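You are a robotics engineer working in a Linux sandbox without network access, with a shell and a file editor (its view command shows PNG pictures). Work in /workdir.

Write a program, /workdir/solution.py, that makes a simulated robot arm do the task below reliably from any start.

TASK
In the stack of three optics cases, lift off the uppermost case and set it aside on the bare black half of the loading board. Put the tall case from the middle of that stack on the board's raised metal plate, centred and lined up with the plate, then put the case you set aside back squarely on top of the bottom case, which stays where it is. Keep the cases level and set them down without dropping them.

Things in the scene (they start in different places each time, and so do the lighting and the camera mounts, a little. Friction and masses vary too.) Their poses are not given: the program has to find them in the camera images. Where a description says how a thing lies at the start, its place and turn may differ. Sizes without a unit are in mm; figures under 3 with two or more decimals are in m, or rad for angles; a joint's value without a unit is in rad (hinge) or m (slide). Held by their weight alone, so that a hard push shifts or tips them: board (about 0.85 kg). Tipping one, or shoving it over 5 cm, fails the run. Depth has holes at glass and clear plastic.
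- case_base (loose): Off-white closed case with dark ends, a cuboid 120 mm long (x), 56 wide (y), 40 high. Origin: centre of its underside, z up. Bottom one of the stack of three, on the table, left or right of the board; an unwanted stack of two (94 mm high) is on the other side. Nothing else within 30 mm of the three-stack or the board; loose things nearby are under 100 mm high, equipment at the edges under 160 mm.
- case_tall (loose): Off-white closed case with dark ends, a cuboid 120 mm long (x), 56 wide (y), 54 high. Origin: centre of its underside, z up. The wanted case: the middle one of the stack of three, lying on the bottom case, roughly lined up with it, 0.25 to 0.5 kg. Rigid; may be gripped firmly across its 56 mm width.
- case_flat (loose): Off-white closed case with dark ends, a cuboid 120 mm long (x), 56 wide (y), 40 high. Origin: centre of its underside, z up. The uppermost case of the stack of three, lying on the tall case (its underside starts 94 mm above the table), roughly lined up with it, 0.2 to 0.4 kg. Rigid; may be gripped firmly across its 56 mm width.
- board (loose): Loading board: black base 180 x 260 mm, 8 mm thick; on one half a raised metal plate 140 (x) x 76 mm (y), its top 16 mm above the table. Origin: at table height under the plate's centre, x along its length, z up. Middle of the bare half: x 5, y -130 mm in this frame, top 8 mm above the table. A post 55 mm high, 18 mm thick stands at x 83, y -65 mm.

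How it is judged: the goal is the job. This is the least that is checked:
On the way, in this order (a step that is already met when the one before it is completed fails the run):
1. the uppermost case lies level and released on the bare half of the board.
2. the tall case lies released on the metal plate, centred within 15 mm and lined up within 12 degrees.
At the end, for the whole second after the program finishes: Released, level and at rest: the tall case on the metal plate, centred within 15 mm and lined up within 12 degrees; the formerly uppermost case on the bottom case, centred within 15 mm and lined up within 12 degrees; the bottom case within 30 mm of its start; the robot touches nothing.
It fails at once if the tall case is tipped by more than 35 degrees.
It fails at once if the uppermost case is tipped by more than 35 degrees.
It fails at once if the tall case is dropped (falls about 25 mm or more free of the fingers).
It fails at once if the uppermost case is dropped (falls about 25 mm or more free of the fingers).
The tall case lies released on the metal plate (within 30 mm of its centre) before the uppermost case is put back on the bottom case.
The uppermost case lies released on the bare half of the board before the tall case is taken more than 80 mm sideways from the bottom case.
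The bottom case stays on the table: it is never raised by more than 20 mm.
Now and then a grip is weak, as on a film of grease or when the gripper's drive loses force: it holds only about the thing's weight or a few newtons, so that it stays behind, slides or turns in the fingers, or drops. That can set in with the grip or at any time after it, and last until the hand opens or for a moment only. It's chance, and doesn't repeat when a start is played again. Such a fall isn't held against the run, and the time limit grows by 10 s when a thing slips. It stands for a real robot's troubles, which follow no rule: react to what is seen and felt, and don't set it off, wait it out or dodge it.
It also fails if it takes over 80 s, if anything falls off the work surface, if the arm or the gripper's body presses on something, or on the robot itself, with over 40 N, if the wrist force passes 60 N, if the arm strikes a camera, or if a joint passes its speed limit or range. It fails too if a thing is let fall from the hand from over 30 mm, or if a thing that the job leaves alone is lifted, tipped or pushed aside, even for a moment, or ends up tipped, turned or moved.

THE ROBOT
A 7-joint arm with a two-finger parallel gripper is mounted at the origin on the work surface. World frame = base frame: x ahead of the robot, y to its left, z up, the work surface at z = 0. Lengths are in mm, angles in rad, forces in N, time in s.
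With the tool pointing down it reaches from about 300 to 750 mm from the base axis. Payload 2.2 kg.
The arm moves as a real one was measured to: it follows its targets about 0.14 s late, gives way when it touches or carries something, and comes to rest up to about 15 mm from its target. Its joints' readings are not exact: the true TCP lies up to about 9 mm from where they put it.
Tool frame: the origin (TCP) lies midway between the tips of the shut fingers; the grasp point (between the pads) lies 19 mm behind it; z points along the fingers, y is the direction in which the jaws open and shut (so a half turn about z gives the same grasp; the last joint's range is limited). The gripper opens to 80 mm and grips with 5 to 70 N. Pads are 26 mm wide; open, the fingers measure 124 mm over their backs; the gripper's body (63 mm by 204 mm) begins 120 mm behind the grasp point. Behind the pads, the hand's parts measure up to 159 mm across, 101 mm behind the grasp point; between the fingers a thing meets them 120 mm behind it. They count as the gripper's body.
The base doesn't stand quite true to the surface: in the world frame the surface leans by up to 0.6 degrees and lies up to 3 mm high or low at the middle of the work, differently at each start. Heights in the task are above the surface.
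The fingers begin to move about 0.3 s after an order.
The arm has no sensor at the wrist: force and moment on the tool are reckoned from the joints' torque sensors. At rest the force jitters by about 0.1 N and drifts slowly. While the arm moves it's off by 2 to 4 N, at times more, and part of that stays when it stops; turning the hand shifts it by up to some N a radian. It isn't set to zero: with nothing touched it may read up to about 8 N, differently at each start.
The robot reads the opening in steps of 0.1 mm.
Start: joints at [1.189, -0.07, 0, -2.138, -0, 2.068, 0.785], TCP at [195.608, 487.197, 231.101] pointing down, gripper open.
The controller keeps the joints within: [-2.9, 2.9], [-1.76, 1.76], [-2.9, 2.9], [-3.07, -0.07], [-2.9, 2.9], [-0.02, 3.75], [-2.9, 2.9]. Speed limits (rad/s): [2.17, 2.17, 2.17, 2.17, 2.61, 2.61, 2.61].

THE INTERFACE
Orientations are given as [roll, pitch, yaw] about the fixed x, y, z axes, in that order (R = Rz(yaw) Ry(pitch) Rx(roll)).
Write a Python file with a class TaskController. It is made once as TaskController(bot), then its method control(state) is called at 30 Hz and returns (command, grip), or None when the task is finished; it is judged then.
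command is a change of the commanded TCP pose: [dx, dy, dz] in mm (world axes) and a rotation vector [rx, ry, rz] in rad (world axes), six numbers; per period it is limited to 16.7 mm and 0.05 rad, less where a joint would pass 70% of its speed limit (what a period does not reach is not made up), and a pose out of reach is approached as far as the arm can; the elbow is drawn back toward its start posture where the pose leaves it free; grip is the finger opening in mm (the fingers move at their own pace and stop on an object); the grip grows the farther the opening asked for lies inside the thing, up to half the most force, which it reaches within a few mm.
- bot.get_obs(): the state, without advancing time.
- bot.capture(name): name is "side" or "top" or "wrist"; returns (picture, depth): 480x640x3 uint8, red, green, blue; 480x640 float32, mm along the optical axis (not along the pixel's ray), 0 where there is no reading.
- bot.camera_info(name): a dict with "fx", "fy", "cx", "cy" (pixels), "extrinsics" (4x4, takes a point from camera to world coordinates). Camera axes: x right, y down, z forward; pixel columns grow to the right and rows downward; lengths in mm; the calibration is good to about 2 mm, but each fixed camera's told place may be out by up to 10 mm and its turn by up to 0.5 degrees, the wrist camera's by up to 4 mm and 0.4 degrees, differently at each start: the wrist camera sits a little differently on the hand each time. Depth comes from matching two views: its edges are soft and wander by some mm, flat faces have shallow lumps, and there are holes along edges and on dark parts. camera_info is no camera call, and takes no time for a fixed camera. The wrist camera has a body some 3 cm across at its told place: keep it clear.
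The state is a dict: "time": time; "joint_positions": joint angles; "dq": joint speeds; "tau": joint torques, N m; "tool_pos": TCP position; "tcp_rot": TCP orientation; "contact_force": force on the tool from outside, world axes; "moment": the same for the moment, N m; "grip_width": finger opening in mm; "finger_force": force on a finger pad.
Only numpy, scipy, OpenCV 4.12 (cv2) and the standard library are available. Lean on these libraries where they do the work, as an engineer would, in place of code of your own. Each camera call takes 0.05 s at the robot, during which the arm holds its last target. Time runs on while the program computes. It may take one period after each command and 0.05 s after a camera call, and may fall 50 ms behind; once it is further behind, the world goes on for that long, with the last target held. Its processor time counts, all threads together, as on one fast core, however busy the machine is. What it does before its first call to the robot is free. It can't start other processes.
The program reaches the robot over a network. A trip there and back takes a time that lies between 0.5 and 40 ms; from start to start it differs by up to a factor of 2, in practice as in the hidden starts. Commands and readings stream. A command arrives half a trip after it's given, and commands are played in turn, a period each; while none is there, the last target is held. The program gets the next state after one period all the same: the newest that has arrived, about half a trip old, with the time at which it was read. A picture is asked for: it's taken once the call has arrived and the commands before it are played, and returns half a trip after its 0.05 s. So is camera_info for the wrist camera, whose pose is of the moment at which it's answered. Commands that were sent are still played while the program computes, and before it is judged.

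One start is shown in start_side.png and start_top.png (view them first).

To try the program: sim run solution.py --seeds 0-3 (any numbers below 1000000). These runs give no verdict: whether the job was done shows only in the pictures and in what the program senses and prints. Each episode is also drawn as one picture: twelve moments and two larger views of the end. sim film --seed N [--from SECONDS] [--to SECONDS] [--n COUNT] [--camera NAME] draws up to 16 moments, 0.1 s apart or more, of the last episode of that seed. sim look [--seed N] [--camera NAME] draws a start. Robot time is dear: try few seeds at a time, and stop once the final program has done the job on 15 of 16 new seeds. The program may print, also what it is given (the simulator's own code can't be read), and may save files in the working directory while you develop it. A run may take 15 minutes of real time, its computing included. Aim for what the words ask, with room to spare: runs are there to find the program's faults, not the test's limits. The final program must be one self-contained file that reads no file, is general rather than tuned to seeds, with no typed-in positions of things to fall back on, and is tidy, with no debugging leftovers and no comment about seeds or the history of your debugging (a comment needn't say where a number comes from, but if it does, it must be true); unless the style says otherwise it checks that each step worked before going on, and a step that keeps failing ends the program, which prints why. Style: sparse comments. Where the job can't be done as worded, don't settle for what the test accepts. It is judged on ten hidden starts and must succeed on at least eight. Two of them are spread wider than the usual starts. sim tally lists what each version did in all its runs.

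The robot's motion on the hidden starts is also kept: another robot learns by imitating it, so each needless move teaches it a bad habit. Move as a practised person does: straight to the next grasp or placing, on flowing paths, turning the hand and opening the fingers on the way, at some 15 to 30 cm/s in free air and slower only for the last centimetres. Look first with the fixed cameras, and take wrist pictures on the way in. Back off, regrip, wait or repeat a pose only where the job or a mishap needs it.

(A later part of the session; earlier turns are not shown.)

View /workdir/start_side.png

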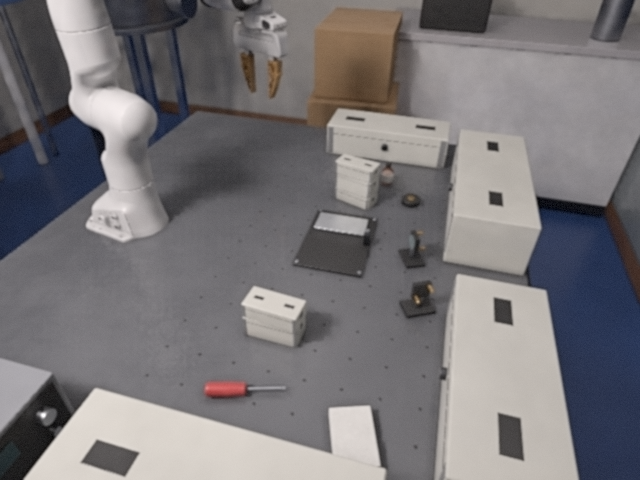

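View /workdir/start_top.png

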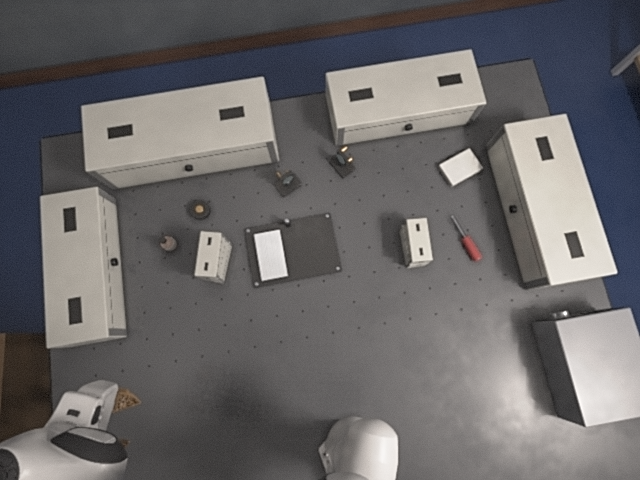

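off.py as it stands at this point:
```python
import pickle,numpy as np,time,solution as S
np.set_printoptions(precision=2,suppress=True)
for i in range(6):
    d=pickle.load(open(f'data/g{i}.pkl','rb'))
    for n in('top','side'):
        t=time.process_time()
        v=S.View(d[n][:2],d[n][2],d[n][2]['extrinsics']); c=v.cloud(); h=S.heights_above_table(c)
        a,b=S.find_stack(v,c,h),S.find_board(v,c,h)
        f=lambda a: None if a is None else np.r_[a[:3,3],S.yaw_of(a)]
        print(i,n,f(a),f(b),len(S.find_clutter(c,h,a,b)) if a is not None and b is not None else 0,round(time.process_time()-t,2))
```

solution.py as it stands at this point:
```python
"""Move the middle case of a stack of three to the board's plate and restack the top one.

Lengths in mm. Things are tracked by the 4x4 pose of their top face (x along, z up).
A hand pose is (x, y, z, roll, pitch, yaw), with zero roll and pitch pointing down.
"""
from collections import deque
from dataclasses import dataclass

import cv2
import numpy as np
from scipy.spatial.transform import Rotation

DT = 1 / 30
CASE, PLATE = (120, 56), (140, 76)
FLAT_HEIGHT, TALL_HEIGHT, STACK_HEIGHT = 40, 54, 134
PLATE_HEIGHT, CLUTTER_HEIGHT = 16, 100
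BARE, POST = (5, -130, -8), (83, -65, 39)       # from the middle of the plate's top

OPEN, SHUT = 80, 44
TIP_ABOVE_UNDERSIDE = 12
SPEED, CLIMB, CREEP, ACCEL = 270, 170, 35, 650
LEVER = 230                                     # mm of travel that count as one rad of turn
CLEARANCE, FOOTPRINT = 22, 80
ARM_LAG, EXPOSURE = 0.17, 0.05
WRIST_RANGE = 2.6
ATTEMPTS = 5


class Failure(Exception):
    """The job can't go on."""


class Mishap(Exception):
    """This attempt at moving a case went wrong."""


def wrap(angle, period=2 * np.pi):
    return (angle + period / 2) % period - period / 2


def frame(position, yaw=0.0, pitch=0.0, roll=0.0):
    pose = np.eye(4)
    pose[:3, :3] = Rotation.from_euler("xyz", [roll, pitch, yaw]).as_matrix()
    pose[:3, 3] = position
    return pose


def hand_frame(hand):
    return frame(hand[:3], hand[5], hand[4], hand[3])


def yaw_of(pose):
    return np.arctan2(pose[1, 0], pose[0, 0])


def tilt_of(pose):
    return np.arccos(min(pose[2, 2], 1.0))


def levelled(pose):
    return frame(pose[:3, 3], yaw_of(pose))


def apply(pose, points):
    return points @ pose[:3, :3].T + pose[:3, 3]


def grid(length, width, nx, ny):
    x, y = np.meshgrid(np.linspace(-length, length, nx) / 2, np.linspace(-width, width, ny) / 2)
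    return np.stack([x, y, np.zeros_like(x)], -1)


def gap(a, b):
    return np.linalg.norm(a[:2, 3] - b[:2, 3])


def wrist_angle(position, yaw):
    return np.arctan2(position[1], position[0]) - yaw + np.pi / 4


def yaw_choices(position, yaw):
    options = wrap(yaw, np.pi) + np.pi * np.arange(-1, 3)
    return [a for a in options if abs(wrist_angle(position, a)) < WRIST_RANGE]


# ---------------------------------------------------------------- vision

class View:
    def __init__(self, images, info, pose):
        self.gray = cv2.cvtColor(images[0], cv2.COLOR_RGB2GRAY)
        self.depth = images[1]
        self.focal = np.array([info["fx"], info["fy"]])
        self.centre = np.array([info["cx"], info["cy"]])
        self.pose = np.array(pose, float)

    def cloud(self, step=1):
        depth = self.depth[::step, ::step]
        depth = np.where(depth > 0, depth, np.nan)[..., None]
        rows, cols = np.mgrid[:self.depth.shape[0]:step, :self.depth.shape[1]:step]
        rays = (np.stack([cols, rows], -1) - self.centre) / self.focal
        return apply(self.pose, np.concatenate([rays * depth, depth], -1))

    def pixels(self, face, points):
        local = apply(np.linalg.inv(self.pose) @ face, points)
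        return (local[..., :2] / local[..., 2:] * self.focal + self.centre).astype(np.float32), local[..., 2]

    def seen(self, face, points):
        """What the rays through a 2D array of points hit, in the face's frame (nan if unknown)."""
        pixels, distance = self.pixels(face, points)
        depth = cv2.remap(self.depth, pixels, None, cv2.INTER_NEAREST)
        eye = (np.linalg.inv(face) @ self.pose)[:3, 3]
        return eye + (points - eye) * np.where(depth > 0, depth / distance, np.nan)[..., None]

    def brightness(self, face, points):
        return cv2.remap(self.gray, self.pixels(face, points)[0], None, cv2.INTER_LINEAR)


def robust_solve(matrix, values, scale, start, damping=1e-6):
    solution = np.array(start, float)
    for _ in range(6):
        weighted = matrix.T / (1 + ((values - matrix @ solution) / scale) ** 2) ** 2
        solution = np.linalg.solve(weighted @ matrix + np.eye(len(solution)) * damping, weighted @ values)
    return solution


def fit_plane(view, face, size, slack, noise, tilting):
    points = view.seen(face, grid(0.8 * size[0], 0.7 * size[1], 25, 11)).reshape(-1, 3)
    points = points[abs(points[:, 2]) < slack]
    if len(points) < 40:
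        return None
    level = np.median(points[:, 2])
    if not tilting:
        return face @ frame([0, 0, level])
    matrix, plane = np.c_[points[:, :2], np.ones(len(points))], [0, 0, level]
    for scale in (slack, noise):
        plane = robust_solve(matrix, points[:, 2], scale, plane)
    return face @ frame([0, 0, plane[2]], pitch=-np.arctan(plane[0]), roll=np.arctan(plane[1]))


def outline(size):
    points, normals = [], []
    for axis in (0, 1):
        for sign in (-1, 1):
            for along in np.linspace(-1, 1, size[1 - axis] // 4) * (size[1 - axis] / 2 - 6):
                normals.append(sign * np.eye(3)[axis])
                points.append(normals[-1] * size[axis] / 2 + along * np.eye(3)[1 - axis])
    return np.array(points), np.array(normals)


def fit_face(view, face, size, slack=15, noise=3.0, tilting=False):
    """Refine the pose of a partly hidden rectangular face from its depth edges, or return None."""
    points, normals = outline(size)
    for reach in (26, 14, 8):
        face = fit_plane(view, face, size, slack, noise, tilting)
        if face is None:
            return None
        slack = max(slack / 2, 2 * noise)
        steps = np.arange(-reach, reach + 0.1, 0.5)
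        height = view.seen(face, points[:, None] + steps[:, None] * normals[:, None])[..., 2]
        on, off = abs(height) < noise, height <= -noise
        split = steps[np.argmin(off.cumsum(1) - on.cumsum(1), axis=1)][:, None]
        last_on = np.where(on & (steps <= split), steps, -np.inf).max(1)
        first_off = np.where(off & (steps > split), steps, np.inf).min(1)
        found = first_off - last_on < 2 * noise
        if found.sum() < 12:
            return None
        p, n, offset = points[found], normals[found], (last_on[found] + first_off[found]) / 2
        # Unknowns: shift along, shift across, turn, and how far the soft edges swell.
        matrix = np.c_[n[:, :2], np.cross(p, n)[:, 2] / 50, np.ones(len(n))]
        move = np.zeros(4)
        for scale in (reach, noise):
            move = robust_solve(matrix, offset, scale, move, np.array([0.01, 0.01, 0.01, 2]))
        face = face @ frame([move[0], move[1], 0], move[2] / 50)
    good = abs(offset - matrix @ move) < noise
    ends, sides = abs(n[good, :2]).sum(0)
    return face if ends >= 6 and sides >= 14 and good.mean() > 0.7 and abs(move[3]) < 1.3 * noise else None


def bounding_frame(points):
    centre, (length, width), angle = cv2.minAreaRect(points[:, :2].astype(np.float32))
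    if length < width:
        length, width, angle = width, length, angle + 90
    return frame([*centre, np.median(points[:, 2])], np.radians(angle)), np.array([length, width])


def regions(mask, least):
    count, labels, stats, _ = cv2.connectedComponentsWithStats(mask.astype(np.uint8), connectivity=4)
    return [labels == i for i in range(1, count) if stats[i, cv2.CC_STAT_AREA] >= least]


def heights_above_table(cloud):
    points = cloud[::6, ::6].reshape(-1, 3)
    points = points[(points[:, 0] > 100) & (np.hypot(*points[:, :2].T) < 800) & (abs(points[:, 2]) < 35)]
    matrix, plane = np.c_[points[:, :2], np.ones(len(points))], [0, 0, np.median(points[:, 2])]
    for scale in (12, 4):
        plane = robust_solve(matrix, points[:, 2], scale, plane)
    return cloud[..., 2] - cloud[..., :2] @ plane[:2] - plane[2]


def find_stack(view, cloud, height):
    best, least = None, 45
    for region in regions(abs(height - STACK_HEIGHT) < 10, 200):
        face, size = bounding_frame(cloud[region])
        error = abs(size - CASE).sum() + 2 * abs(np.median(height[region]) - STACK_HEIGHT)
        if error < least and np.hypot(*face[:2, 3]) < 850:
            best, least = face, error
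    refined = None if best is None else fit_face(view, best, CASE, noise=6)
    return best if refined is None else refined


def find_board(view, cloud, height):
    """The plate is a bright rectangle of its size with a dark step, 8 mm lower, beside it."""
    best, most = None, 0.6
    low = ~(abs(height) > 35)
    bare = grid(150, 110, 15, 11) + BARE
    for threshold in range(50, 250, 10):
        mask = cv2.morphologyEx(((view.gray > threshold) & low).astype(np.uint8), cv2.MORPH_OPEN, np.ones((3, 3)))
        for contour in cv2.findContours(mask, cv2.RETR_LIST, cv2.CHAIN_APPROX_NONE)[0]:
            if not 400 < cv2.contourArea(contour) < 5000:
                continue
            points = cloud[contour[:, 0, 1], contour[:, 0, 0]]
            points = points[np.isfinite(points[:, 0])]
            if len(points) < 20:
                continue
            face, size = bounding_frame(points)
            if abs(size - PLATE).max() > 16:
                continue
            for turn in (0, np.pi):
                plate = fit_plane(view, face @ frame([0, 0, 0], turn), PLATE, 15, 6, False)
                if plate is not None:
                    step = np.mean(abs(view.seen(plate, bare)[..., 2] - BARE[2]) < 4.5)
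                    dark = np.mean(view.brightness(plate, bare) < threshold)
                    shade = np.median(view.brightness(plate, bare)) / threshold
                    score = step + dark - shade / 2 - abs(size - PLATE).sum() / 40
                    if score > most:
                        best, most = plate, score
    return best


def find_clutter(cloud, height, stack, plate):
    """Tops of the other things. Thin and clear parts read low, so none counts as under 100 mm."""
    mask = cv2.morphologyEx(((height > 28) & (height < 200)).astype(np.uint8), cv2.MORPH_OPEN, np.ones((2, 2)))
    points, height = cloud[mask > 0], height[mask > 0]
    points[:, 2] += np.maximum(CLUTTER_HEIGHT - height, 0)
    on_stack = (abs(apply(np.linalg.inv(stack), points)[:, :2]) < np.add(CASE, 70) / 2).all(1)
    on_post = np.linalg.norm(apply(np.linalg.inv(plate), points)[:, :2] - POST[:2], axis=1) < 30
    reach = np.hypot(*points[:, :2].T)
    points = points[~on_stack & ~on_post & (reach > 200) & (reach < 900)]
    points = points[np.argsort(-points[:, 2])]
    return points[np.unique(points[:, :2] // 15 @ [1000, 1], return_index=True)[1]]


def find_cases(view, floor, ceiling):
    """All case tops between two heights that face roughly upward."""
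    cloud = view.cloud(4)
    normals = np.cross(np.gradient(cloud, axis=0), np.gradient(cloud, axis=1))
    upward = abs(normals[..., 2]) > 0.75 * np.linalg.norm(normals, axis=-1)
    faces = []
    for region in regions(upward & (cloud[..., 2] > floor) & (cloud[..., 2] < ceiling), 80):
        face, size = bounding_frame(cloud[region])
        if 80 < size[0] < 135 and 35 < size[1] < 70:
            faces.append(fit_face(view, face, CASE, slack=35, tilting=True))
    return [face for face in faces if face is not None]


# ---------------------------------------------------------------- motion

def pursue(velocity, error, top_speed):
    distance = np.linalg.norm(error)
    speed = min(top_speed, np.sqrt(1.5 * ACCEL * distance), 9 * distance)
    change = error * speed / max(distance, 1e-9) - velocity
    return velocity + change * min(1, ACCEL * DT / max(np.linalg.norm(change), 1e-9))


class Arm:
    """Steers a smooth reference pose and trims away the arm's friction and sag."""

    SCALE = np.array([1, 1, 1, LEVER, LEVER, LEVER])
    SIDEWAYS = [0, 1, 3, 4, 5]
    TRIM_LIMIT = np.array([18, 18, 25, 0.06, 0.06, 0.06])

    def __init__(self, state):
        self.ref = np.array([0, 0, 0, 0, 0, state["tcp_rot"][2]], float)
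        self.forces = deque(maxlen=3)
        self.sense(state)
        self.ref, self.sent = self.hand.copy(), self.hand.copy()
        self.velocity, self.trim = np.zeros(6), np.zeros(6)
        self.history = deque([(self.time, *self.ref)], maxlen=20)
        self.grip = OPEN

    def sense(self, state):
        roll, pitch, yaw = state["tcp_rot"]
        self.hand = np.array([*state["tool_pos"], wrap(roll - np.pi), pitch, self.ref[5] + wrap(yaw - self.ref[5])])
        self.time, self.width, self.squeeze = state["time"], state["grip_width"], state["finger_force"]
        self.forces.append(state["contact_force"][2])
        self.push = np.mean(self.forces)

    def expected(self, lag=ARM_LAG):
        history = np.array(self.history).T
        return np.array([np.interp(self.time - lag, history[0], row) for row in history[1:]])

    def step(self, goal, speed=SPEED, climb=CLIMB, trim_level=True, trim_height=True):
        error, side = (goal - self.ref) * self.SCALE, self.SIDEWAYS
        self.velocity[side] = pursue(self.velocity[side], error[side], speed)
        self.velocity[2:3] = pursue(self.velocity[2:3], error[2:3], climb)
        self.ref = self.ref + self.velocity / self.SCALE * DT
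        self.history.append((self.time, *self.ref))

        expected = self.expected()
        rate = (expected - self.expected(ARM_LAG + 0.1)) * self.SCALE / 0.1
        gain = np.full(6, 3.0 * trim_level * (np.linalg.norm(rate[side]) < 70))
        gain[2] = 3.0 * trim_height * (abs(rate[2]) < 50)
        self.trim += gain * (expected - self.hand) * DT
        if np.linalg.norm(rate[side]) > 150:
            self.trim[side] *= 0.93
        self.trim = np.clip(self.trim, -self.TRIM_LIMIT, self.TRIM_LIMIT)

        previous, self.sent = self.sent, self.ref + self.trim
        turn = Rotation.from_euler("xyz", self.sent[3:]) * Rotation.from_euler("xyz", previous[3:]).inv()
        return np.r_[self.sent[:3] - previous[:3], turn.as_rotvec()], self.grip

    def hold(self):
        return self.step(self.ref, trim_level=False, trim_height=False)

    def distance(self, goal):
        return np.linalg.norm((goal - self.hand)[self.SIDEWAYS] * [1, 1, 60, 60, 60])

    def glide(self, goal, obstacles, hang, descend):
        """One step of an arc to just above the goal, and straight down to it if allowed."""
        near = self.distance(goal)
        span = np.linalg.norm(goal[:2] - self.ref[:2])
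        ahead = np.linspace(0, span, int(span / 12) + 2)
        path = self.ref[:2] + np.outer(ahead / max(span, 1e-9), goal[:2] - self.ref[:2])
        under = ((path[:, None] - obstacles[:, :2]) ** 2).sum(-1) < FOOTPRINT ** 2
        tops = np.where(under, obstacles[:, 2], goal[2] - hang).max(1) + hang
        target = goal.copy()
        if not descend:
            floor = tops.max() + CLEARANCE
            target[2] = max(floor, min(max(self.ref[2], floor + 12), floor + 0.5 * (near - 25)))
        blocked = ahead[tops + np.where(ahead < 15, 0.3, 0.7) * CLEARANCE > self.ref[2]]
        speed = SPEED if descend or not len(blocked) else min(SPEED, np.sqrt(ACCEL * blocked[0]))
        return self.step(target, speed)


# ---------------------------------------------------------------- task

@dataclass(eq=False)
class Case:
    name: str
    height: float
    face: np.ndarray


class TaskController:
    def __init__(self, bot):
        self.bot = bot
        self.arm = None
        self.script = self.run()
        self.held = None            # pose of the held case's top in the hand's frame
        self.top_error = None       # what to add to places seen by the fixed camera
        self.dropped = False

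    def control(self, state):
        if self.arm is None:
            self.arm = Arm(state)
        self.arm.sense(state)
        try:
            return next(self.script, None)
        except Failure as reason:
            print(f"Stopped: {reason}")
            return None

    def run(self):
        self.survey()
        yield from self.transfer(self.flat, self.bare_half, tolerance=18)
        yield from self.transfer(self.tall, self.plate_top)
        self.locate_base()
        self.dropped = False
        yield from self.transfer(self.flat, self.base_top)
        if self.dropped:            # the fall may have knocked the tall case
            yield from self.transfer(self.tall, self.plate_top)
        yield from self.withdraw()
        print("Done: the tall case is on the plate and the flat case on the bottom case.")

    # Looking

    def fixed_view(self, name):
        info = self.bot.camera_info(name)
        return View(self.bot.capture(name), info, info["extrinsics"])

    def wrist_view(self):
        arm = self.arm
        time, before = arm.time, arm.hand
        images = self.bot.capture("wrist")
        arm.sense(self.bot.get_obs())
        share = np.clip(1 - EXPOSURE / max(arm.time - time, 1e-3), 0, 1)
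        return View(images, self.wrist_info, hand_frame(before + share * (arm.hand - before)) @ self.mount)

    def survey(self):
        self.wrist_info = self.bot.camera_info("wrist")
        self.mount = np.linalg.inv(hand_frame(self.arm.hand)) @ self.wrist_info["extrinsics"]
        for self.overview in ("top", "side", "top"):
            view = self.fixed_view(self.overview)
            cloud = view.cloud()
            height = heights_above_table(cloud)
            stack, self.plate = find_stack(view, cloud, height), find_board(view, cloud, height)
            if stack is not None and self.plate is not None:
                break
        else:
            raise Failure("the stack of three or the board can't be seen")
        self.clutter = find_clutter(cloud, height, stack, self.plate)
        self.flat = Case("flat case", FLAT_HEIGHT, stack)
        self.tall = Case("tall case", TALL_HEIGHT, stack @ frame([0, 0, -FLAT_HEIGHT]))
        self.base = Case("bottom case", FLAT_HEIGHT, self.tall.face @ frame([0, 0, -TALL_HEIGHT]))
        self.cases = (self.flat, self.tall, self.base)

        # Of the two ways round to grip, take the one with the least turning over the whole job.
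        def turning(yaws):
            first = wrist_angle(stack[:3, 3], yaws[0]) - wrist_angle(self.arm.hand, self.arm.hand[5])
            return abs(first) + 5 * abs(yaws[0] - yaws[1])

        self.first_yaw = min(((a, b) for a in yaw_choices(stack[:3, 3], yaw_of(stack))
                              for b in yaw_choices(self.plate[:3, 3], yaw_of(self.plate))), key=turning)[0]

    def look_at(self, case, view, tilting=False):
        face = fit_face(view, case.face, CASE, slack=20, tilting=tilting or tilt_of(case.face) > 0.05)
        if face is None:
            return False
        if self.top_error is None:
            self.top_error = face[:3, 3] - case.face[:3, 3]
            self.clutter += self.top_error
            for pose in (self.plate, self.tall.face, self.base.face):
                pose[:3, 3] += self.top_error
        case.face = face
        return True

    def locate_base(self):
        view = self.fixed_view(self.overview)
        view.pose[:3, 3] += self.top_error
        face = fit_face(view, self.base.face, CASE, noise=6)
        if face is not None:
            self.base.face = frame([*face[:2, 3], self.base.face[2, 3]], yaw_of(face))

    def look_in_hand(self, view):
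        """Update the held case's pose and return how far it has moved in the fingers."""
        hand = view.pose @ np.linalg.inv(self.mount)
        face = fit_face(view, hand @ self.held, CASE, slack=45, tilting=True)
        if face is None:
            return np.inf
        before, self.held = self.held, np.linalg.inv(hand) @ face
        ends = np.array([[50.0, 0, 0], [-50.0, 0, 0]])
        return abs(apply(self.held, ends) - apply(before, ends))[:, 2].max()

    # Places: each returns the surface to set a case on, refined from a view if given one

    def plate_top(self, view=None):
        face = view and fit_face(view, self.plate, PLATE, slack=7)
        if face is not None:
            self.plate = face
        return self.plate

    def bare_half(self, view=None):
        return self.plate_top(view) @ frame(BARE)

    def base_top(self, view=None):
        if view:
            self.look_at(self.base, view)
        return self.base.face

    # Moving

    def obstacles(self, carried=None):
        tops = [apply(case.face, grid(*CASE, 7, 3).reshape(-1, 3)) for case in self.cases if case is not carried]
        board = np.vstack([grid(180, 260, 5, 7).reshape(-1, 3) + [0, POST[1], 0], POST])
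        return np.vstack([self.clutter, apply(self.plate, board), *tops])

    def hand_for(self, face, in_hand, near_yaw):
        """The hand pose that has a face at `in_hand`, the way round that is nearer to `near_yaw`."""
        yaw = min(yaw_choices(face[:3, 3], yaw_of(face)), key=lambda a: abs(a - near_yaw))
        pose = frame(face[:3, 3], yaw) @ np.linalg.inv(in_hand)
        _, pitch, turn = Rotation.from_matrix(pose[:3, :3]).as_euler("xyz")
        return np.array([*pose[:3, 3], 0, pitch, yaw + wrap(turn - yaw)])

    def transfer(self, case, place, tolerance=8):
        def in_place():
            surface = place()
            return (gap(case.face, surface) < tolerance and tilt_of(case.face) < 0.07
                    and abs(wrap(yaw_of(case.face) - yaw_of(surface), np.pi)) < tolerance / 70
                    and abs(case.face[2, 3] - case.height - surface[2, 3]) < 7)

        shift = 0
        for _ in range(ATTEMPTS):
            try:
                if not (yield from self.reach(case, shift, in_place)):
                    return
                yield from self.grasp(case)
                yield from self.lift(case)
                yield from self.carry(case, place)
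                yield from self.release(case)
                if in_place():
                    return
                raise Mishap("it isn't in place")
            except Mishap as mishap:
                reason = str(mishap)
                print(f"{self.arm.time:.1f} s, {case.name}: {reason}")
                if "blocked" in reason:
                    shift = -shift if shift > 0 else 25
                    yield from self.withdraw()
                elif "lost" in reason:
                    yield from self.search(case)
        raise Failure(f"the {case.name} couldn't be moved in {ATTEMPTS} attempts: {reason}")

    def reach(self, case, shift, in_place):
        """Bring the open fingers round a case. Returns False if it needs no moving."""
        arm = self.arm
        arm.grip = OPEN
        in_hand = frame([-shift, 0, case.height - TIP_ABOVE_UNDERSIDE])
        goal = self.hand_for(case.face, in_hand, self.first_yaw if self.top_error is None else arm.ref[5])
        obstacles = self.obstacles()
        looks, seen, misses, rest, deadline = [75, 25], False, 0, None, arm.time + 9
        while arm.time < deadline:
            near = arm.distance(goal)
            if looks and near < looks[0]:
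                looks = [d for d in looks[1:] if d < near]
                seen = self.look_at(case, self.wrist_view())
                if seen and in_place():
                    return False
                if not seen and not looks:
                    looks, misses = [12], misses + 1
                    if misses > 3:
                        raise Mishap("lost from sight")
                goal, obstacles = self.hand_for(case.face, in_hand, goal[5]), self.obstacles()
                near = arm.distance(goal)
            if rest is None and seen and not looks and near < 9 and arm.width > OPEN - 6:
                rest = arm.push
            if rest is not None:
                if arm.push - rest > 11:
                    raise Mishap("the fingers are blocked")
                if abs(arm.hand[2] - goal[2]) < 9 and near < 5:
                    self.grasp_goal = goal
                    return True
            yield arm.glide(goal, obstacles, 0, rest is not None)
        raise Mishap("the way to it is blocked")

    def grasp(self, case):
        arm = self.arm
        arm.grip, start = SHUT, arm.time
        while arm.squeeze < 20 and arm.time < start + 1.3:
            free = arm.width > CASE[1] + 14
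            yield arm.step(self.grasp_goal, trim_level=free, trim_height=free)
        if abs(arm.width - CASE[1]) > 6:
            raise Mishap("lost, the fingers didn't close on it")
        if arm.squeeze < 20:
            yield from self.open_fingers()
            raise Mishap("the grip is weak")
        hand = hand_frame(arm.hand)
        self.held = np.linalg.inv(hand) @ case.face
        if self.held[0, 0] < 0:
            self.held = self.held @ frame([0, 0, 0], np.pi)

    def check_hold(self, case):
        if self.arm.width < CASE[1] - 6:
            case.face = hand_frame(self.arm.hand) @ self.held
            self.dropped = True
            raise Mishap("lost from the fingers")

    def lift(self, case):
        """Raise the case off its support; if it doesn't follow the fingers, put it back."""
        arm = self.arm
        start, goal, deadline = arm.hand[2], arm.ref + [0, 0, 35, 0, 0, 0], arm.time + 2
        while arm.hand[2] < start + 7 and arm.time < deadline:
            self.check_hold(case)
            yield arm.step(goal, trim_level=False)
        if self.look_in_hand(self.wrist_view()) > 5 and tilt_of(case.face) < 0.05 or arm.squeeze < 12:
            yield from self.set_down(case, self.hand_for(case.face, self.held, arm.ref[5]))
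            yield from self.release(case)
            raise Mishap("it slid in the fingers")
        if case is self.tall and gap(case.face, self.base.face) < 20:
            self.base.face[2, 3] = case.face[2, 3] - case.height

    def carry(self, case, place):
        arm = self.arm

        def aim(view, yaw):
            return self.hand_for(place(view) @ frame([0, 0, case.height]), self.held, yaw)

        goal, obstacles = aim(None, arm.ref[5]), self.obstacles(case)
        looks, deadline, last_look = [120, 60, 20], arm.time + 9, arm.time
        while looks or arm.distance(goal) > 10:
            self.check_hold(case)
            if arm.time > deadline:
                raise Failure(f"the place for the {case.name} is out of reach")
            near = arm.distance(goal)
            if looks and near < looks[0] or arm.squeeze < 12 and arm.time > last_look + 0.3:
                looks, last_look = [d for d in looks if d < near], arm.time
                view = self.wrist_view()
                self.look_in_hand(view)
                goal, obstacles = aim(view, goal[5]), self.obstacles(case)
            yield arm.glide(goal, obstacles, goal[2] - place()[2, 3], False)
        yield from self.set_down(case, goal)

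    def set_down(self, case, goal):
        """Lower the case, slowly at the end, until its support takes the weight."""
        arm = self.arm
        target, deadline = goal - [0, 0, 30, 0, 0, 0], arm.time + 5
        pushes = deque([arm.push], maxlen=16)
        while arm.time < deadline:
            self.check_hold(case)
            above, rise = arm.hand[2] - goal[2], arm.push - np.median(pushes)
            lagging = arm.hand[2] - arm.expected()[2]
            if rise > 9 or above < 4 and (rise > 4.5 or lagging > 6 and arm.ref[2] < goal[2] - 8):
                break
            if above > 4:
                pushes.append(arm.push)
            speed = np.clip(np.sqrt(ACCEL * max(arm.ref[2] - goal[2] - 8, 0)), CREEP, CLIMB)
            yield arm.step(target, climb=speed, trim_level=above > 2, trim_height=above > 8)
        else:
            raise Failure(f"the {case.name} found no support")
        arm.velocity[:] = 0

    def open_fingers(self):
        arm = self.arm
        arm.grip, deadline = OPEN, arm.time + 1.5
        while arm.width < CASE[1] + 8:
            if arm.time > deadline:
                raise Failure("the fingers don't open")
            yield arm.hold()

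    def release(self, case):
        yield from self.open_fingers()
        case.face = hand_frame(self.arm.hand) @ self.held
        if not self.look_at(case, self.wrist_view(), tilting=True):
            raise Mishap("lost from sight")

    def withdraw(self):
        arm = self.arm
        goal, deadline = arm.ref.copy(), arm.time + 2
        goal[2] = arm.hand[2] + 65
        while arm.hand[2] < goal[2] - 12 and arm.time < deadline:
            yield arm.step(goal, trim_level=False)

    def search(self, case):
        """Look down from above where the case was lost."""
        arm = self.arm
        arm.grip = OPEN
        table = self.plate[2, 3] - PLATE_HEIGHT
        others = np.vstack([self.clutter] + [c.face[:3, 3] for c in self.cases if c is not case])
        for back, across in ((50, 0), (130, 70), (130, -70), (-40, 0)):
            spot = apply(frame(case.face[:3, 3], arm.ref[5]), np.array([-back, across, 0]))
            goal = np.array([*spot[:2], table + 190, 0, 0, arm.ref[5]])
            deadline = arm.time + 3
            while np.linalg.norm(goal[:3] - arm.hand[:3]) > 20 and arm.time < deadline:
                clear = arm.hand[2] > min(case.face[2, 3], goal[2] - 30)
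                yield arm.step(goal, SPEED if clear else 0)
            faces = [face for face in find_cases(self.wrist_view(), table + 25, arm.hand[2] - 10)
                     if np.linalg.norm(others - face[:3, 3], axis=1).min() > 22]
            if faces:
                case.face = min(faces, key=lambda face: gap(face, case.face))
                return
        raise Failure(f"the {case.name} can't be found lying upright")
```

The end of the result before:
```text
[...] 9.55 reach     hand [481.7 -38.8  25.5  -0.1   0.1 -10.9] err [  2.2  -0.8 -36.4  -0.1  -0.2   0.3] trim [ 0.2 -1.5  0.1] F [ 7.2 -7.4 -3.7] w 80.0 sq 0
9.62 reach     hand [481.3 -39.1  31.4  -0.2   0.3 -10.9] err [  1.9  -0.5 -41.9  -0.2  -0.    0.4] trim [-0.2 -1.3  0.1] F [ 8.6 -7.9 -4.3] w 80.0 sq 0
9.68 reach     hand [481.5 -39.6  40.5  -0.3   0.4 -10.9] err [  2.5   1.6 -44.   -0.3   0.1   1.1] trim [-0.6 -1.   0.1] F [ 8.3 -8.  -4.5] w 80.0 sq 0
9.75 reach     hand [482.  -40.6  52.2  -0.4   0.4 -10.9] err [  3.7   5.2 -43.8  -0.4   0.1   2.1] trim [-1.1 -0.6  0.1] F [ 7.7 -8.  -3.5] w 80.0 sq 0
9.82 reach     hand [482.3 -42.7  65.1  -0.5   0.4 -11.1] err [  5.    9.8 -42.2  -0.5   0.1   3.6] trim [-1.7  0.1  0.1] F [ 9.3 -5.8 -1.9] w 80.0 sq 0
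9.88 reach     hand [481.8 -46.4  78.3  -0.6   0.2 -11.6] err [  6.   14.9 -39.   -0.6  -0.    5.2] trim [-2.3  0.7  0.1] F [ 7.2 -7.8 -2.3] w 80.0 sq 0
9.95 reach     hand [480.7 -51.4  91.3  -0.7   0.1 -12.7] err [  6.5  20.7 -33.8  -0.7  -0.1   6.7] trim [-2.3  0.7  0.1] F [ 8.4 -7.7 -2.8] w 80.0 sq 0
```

```bash
cd /workdir; python3 - <<'E'
s=open('solution.py').read()
def rep(a,b):
    global s
    assert s.count(a)==1,a
    s=s.replace(a,b)
def between(a,b,new):
    global s
    i=s.index(a); j=s.index(b,i) if b else len(s); s=s[:i]+new+s[j:]
rep('CASE, PLATE = (120, 56), (140, 76)','CASE, PLATE, BOARD = (120, 56), (140, 76), (180, 260)')
rep('PLATE_HEIGHT, CLUTTER_HEIGHT = 16, 100','BOARD_HEIGHT, PLATE_HEIGHT, CLUTTER_HEIGHT = 8, 16, 100')
rep('BARE, POST = (5, -130, -8), (83, -65, 39)       # from the middle of the plate\'s top','BOARD_MIDDLE, BARE, POST = (5, -65, 0), (5, -130, -8), (83, -65, 39)    # from the plate\'s top')
rep('WRIST_RANGE = 2.6','WRIST_RANGE = 2.7\nFIRM = 20                                       # least finger force of a sound grip, N')
rep('''went wrong."""
''','''went wrong."""


class Lost(Mishap):
    """The case isn't where it was thought to be."""


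class Blocked(Mishap):
    """The fingers can't get round the case."""
''')
rep('''def levelled(pose):
    return frame(pose[:3, 3], yaw_of(pose))


''','')
rep('def yaw_choices(position, yaw):','def yaw_choices(position, yaw, limit=WRIST_RANGE):')
rep('a)) < WRIST_RANGE]','a)) < limit]')
between('def heights_above_table','def find_stack','''def find_table(cloud):
    points = cloud[::6, ::6].reshape(-1, 3)
    points = points[(points[:, 0] > 100) & (np.hypot(*points[:, :2].T) < 800) & (abs(points[:, 2]) < 35)]
    matrix, plane = np.c_[points[:, :2], np.ones(len(points))], [0, 0, np.median(points[:, 2])]
    for scale in (12, 4):
        plane = robust_solve(matrix, points[:, 2], scale, plane)
    return frame([0, 0, plane[2]], pitch=-np.arctan(plane[0]), roll=np.arctan(plane[1]))


''')
between('def find_board','def find_clutter','''def find_board(view, table):
    """Match the relief of the board and its plate to the height map, at every turn."""
    cells = grid(800, 1400, 161, 281) + [500, 0, BOARD_HEIGHT]
    relief = view.seen(table, cells)[..., 2]
    relief = np.where(relief < 28, np.clip(relief, 0, PLATE_HEIGHT + 2), 0).astype(np.float32)
    patch, matches = grid(330, 330, 67, 67), []
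    for yaw in np.radians(np.arange(0, 360, 4)):
        local = apply(frame(BOARD_MIDDLE, -yaw), patch)
        on_board = (abs(local - BOARD_MIDDLE)[..., :2] < np.divide(BOARD, 2)).all(-1)
        on_plate = (abs(local[..., :2]) < np.divide(PLATE, 2)).all(-1)
        model = np.where(on_plate, PLATE_HEIGHT, on_board * BOARD_HEIGHT).astype(np.float32)
        misfit, _, (col, row), _ = cv2.minMaxLoc(cv2.matchTemplate(relief, model, cv2.TM_SQDIFF))
        matches.append((misfit / (model ** 2).sum(), yaw, row, col))
    misfit, yaw, row, col = min(matches)
    if misfit > 0.6:
        return None
    middle = apply(table, cells[row + len(patch) // 2, col + len(patch) // 2] + [0, 0, PLATE_HEIGHT - BOARD_HEIGHT])
    return frame(middle, yaw) @ frame(np.negative(BOARD_MIDDLE))


''')
rep('''    return [face for face in faces if face is not None]
''','''    return [face for face in faces if face is not None and is_lid(view, face)]


def is_lid(view, face):
    """A lid has dark labels on its middle line; a case's side hasn't."""
    middle, *flanks = view.brightness(face, grid(84, 32, 43, 3))[[1, 0, 2]]
    return np.mean(middle < 0.8 * np.minimum(*flanks)) > 0.15
''')
rep('''            height = heights_above_table(cloud)
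            stack, self.plate = find_stack(view, cloud, height), find_board(view, cloud, height)''','''            table = find_table(cloud)
            height = (cloud - table[:3, 3]) @ table[:3, 2]
            stack, self.plate = find_stack(view, cloud, height), find_board(view, table)''')
rep('''        self.first_yaw = min(((a, b) for a in yaw_choices(stack[:3, 3], yaw_of(stack))
                              for b in yaw_choices(self.plate[:3, 3], yaw_of(self.plate))), key=turning)[0]
''','''        choices = [yaw_choices(face[:3, 3], yaw_of(face), WRIST_RANGE - 0.25) for face in (stack, self.plate)]
        self.stack_yaw, self.board_yaw = min(product(*choices), key=turning)
''')
rep('from dataclasses import dataclass\n','from dataclasses import dataclass\nfrom itertools import product\n')
rep("grid(180, 260, 5, 7).reshape(-1, 3) + [0, POST[1], 0]","grid(*BOARD, 5, 7).reshape(-1, 3) + BOARD_MIDDLE")
rep("self.first_yaw if","self.stack_yaw if")
rep("self.stack_yaw, self.board_yaw = min(product(*choices), key=turning)","self.stack_yaw, _ = min(product(*choices), key=turning)")
# motion
rep("self.velocity, self.trim = np.zeros(6), np.zeros(6)","self.velocity, self.trim, self.stiffening = np.zeros((3, 6))")
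between("        gain = np.full(6","        turn = Rotation","""        active = np.full(6, trim_level)
        active[2] = trim_height
        slow = np.full(6, np.linalg.norm(rate[side]) < 70)
        slow[2] = abs(rate[2]) < 50
        miss = np.clip(expected - self.hand, -self.TRIM_LIMIT, self.TRIM_LIMIT)
        self.trim += 2.5 * DT * miss * (active & slow)
        if np.linalg.norm(rate[side]) > 150:
            self.trim[side] *= 0.93
        self.trim = np.clip(self.trim, -self.TRIM_LIMIT, self.TRIM_LIMIT)
        self.stiffening += 0.35 * (0.7 * miss - self.stiffening) * active

        previous, self.sent = self.sent, self.ref + self.trim + self.stiffening
""")
rep("""    def distance(self, goal):""","""    def settle(self):
        \"\"\"Stop, and ease off the sideways pull on whatever the hand touches.\"\"\"
        self.velocity[:] = 0
        self.trim[:2] *= 0.6
        self.stiffening[:2] = 0

    def distance(self, goal):""")
rep("* CLEARANCE > self.ref[2]]","* CLEARANCE > min(self.ref[2], self.hand[2] + 25)]")
between("            except Mishap as mishap:","        raise Failure(f\"the {case.name} couldn't","""            except Mishap as mishap:
                trouble = mishap
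            print(f"{self.arm.time:.1f} s, {case.name}: {trouble}")
            if isinstance(trouble, Blocked):
                shift = -shift if shift > 0 else 25
                yield from self.withdraw()
            elif isinstance(trouble, Lost):
                yield from self.search(case)
""")
rep("attempts: {reason}","attempts: {trouble}")
between("        looks, seen, misses, rest, deadline","    def open_fingers",'''        looks, seen, misses, free_push, deadline = [75, 25], False, 0, arm.push, arm.time + 9
        while arm.time < deadline:
            near = arm.distance(goal)
            if looks and near < looks[0]:
                looks = [d for d in looks[1:] if d < near]
                seen = self.look_at(case, self.wrist_view())
                if seen and in_place():
                    return None
                if not seen and not looks:
                    looks, misses = [12], misses + 1
                    if misses > 3:
                        raise Lost("it can't be seen")
                goal, obstacles = self.hand_for(case.face, in_hand, goal[5]), self.obstacles()
                near = arm.distance(goal)
            above = arm.hand[2] - case.face[2, 3]
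            descend = seen and not looks and arm.width > CASE[1] + 8 and near < 11 + 0.25 * max(above, 0)
            if not descend:
                free_push = arm.push
            elif arm.push - free_push > 11:
                raise Blocked("the fingers met something")
            elif abs(arm.hand[2] - goal[2]) < 10 and near < 6:
                return goal
            yield arm.glide(goal, obstacles, 0, descend)
        raise Blocked("the hand didn't get there")

    def grasp(self, case, goal):
        arm = self.arm
        arm.grip, deadline = SHUT, arm.time + 1.5
        while arm.squeeze < FIRM and arm.time < deadline:
            free = arm.width > CASE[1] + 14
            if arm.width < CASE[1] + 1:
                deadline = min(deadline, arm.time + 0.2)
            yield arm.step(goal, trim_level=free, trim_height=free)
        if abs(arm.width - CASE[1]) > 6:
            raise Lost("the fingers didn't close on it")
        if arm.squeeze < FIRM:
            yield from self.open_fingers()
            raise Mishap("the grip is weak")
        self.held = np.linalg.inv(hand_frame(arm.hand)) @ case.face
        if self.held[0, 0] < 0:
            self.held = self.held @ frame([0, 0, 0], np.pi)

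    def check_hold(self, case):
        if self.arm.width < CASE[1] - 6:
            case.face = hand_frame(self.arm.hand) @ self.held
            self.dropped = True
            raise Lost("it slipped out of the fingers")

    def lift(self, case):
        """Raise the case off its support; if it doesn't follow the fingers, put it back."""
        arm = self.arm
        if case is self.tall and gap(case.face, self.base.face) < 20:
            self.base.face = frame(case.face[:3, 3] - [0, 0, case.height], yaw_of(case.face))
        start, goal, deadline = arm.hand[2], arm.ref + [0, 0, 35, 0, 0, 0], arm.time + 2
        while arm.hand[2] < start + 7 and arm.time < deadline:
            self.check_hold(case)
            yield arm.step(goal)
        slid = self.look_in_hand(self.wrist_view()) > 5 and tilt_of(case.face) < 0.05
        if slid or arm.squeeze < FIRM / 2:
            yield from self.set_down(case, case.face)
            yield from self.release(case)
            raise Mishap("it slid in the fingers" if slid else "the grip went weak")

    def carry(self, case, place):
        arm = self.arm
        upward = frame([0, 0, case.height])
        goal, obstacles = self.hand_for(place() @ upward, self.held, arm.ref[5]), self.obstacles(case)
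        looks, deadline, last_look = [120, 60, 22], arm.time + 9, arm.time
        while looks or arm.distance(goal) > 12:
            self.check_hold(case)
            if arm.time > deadline:
                raise Failure(f"the place for the {case.name} is out of reach")
            near = arm.distance(goal)
            if (looks and near < looks[0]) or (arm.squeeze < FIRM and arm.time > last_look + 0.3):
                looks, last_look = [d for d in looks if d < near], arm.time
                view = self.wrist_view()
                self.look_in_hand(view)
                goal, obstacles = self.hand_for(place(view) @ upward, self.held, goal[5]), self.obstacles(case)
            yield arm.glide(goal, obstacles, goal[2] - place()[2, 3], False)
        yield from self.set_down(case, place() @ upward)

    def set_down(self, case, target):
        """Lower the case until it is both felt and seen to lie with its top at the target."""
        arm = self.arm
        for _ in range(3):
            felt = yield from self.lower(case, self.hand_for(target, self.held, arm.ref[5]))
            slid = self.look_in_hand(self.wrist_view()) > 3
            face = hand_frame(arm.hand) @ self.held
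            if (felt or slid) and face[2, 3] < target[2, 3] + 5 and tilt_of(face) < 0.1:
                return
            if not felt and not slid:
                target = frame(face[:3, 3], yaw_of(target))
        if not felt and not slid:
            raise Failure(f"the {case.name} found no support")

    def lower(self, case, goal):
        """Go down, slowly at the end, to a little past the goal. Returns whether contact was felt."""
        arm = self.arm
        target, deadline = goal - [0, 0, 35, 0, 0, 0], arm.time + 4
        pushes, felt = deque([arm.push], maxlen=16), False
        while not felt and arm.hand[2] > goal[2] - 6 and arm.time < deadline:
            self.check_hold(case)
            above = arm.hand[2] - goal[2]
            if above > 4:
                pushes.append(arm.push)
            speed = np.clip(np.sqrt(ACCEL * max(arm.ref[2] - goal[2] - 8, 0)), CREEP, CLIMB)
            yield arm.step(target, climb=speed, trim_level=above > 2, trim_height=above > 8)
            felt = arm.push - np.median(pushes) > (9 if above > 4 else 4.5)
        arm.settle()
        return felt

''')
rep("Returns False if it needs no moving.","Returns the hand's goal, or None if it needs no moving.")
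rep("""                if not (yield from self.reach(case, shift, in_place)):
                    return
                yield from self.grasp(case)""","""                goal = yield from self.reach(case, shift, in_place)
                if goal is None:
                    return
                yield from self.grasp(case, goal)""")
rep('raise Mishap("lost from sight")','raise Lost("it can\'t be seen after letting go")')
rep("            yield arm.step(goal, trim_level=False)\n","            yield arm.step(goal)\n")
between("            deadline = arm.time + 3\n            while np.linalg.norm(goal[:3]",None,'''            deadline, next_look, arrived = arm.time + 3, arm.time + 0.6, False
            while not arrived:
                yield arm.step(goal, SPEED if arm.hand[2] > min(case.face[2, 3], goal[2] - 30) else 0)
                arrived = np.linalg.norm(goal[:3] - arm.hand[:3]) < 20 or arm.time > deadline
                if arrived or arm.time > next_look:
                    next_look = arm.time + 0.45
                    faces = [face for face in find_cases(self.wrist_view(), table + 25, table + STACK_HEIGHT + 15)
                             if np.linalg.norm(others - face[:3, 3], axis=1).min() > 22]
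                    if faces:
                        case.face = min(faces, key=lambda face: gap(face, case.face))
                        return
        raise Failure(f"the {case.name} can't be found lying upright")
''')
open('solution.py','w').write(s)
s=open('off.py').read().replace("h=S.heights_above_table(c)","T=S.find_table(c); h=(c-T[:3,3])@T[:3,2]").replace("S.find_board(v,c,h)","S.find_board(v,T)")
s+='''
d=pickle.load(open('data/r_440_-286.pkl','rb'))
for t,vd,hand in d['views'][1:]:
    v=S.View.__new__(S.View); v.__dict__=vd; t0=time.process_time(); r=S.find_cases(v,30,155); print(vd['k'],[f(a) for a in r],round(time.process_time()-t0,3))
'''
open('off.py','w').write(s)
E
sed 's/    if misfit > 0.6/    print(round(misfit,2),end=" ")\n&/' solution.py > /tmp/solution.py; cp off.py /tmp/; OMP_NUM_THREADS=1 python3 /tmp/off.py
```

```text
0.16 0 top [ 531.4  -321.48  140.6     0.6 ] [554.84   0.05  23.4    0.  ] 996 0.3
0.19 0 side [ 538.61 -323.64  127.23    0.6 ] [559.79  10.08   8.22   0.  ] 577 0.27
0.19 1 top [ 539.31 -294.12  137.47    2.3 ] [603.98  29.93  22.56  -0.14] 945 0.25
0.2 1 side [ 543.85 -299.72  128.64    2.28] [603.9   39.89  14.81  -0.14] 590 0.26
0.15 2 top [ 445.83 -279.84  140.67    1.89] [503.63  99.5   26.06  -0.21] 988 0.24
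0.2 2 side [ 442.62 -289.88  135.09    1.91] [498.73  99.45  20.18  -0.21] 631 0.25
0.22 3 top [ 564.01 -239.56  122.88    1.22] [616.74 182.42   6.85   0.21] 1017 0.3
0.27 3 side [ 574.6  -260.89  126.34    1.24] [626.15 173.68   6.31   0.14] 548 0.29
0.15 4 top [549.96 190.56 131.51   1.67] [544.55  10.05  11.53  -0.07] 1008 0.32
0.14 4 side [551.72 182.62 141.46   1.67] [539.51  14.97  18.54  -0.07] 566 0.3
0.21 5 top [ 537.86 -236.25  132.06    0.24] [659.19  75.09  13.31  -0.14] 1009 0.28
0.29 5 side [ 548.8  -247.55  135.06    0.24] [659.23  75.02  16.96  -0.14] 688 0.29
1 [array([ 440.25, -289.65,  139.34,    1.89])] 0.017
2 [array([ 439.85, -289.94,  139.11,    1.89])] 0.014
3 [array([ 439.33, -287.62,  147.26,    1.89])] 0.014
4 [array([ 441.36, -290.19,   99.44,    1.95])] 0.015
5 [] 0.007
6 [array([469.24, -54.68, 124.31,   2.85])] 0.019
7 [array([477.96, -38.94,  53.88,   2.96])] 0.013
8 [array([ 440.03, -290.  ,   99.26,    1.96])] 0.015
9 [array([ 439.16, -290.53,   99.18,    1.96])] 0.016
10 [array([ 439.15, -288.73,  107.69,    1.96])] 0.016
11 [array([480.52, -24.94, 151.3 ,   2.62])] 0.012
12 [array([478.5 , -37.51,  54.31,   2.96]), array([481.02,  34.36, 152.51,   2.78])] 0.024
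13 [array([479.27, -37.04,  54.09,   2.96]), array([483.94,  77.72, 149.87,   2.89])] 0.024
14 [array([501.54,  91.58,  76.76,   2.96])] 0.016
15 [] 0.007
16 [array([478.43, -37.55,  54.34,   2.96]), array([500.68,  89.79,  77.08,   2.96])] 0.026
17 [array([478.66, -39.01,  54.35,   2.95]), array([499.81,  89.09,  77.09,   2.96])] 0.027
18 [array([481.89, -40.87,  61.75,   2.96])] 0.014
19 [array([ 441.24, -286.41,   45.28,    1.91]), array([ 452.39, -173.65,  120.22,    2.41])] 0.024
20 [array([ 440.69, -235.18,  123.84,    2.14])] 0.014
21 [array([ 434.76, -269.23,  116.13,    1.99])] 0.013
22 [array([ 441.95, -287.33,   84.82,    1.9 ])] 0.014
```

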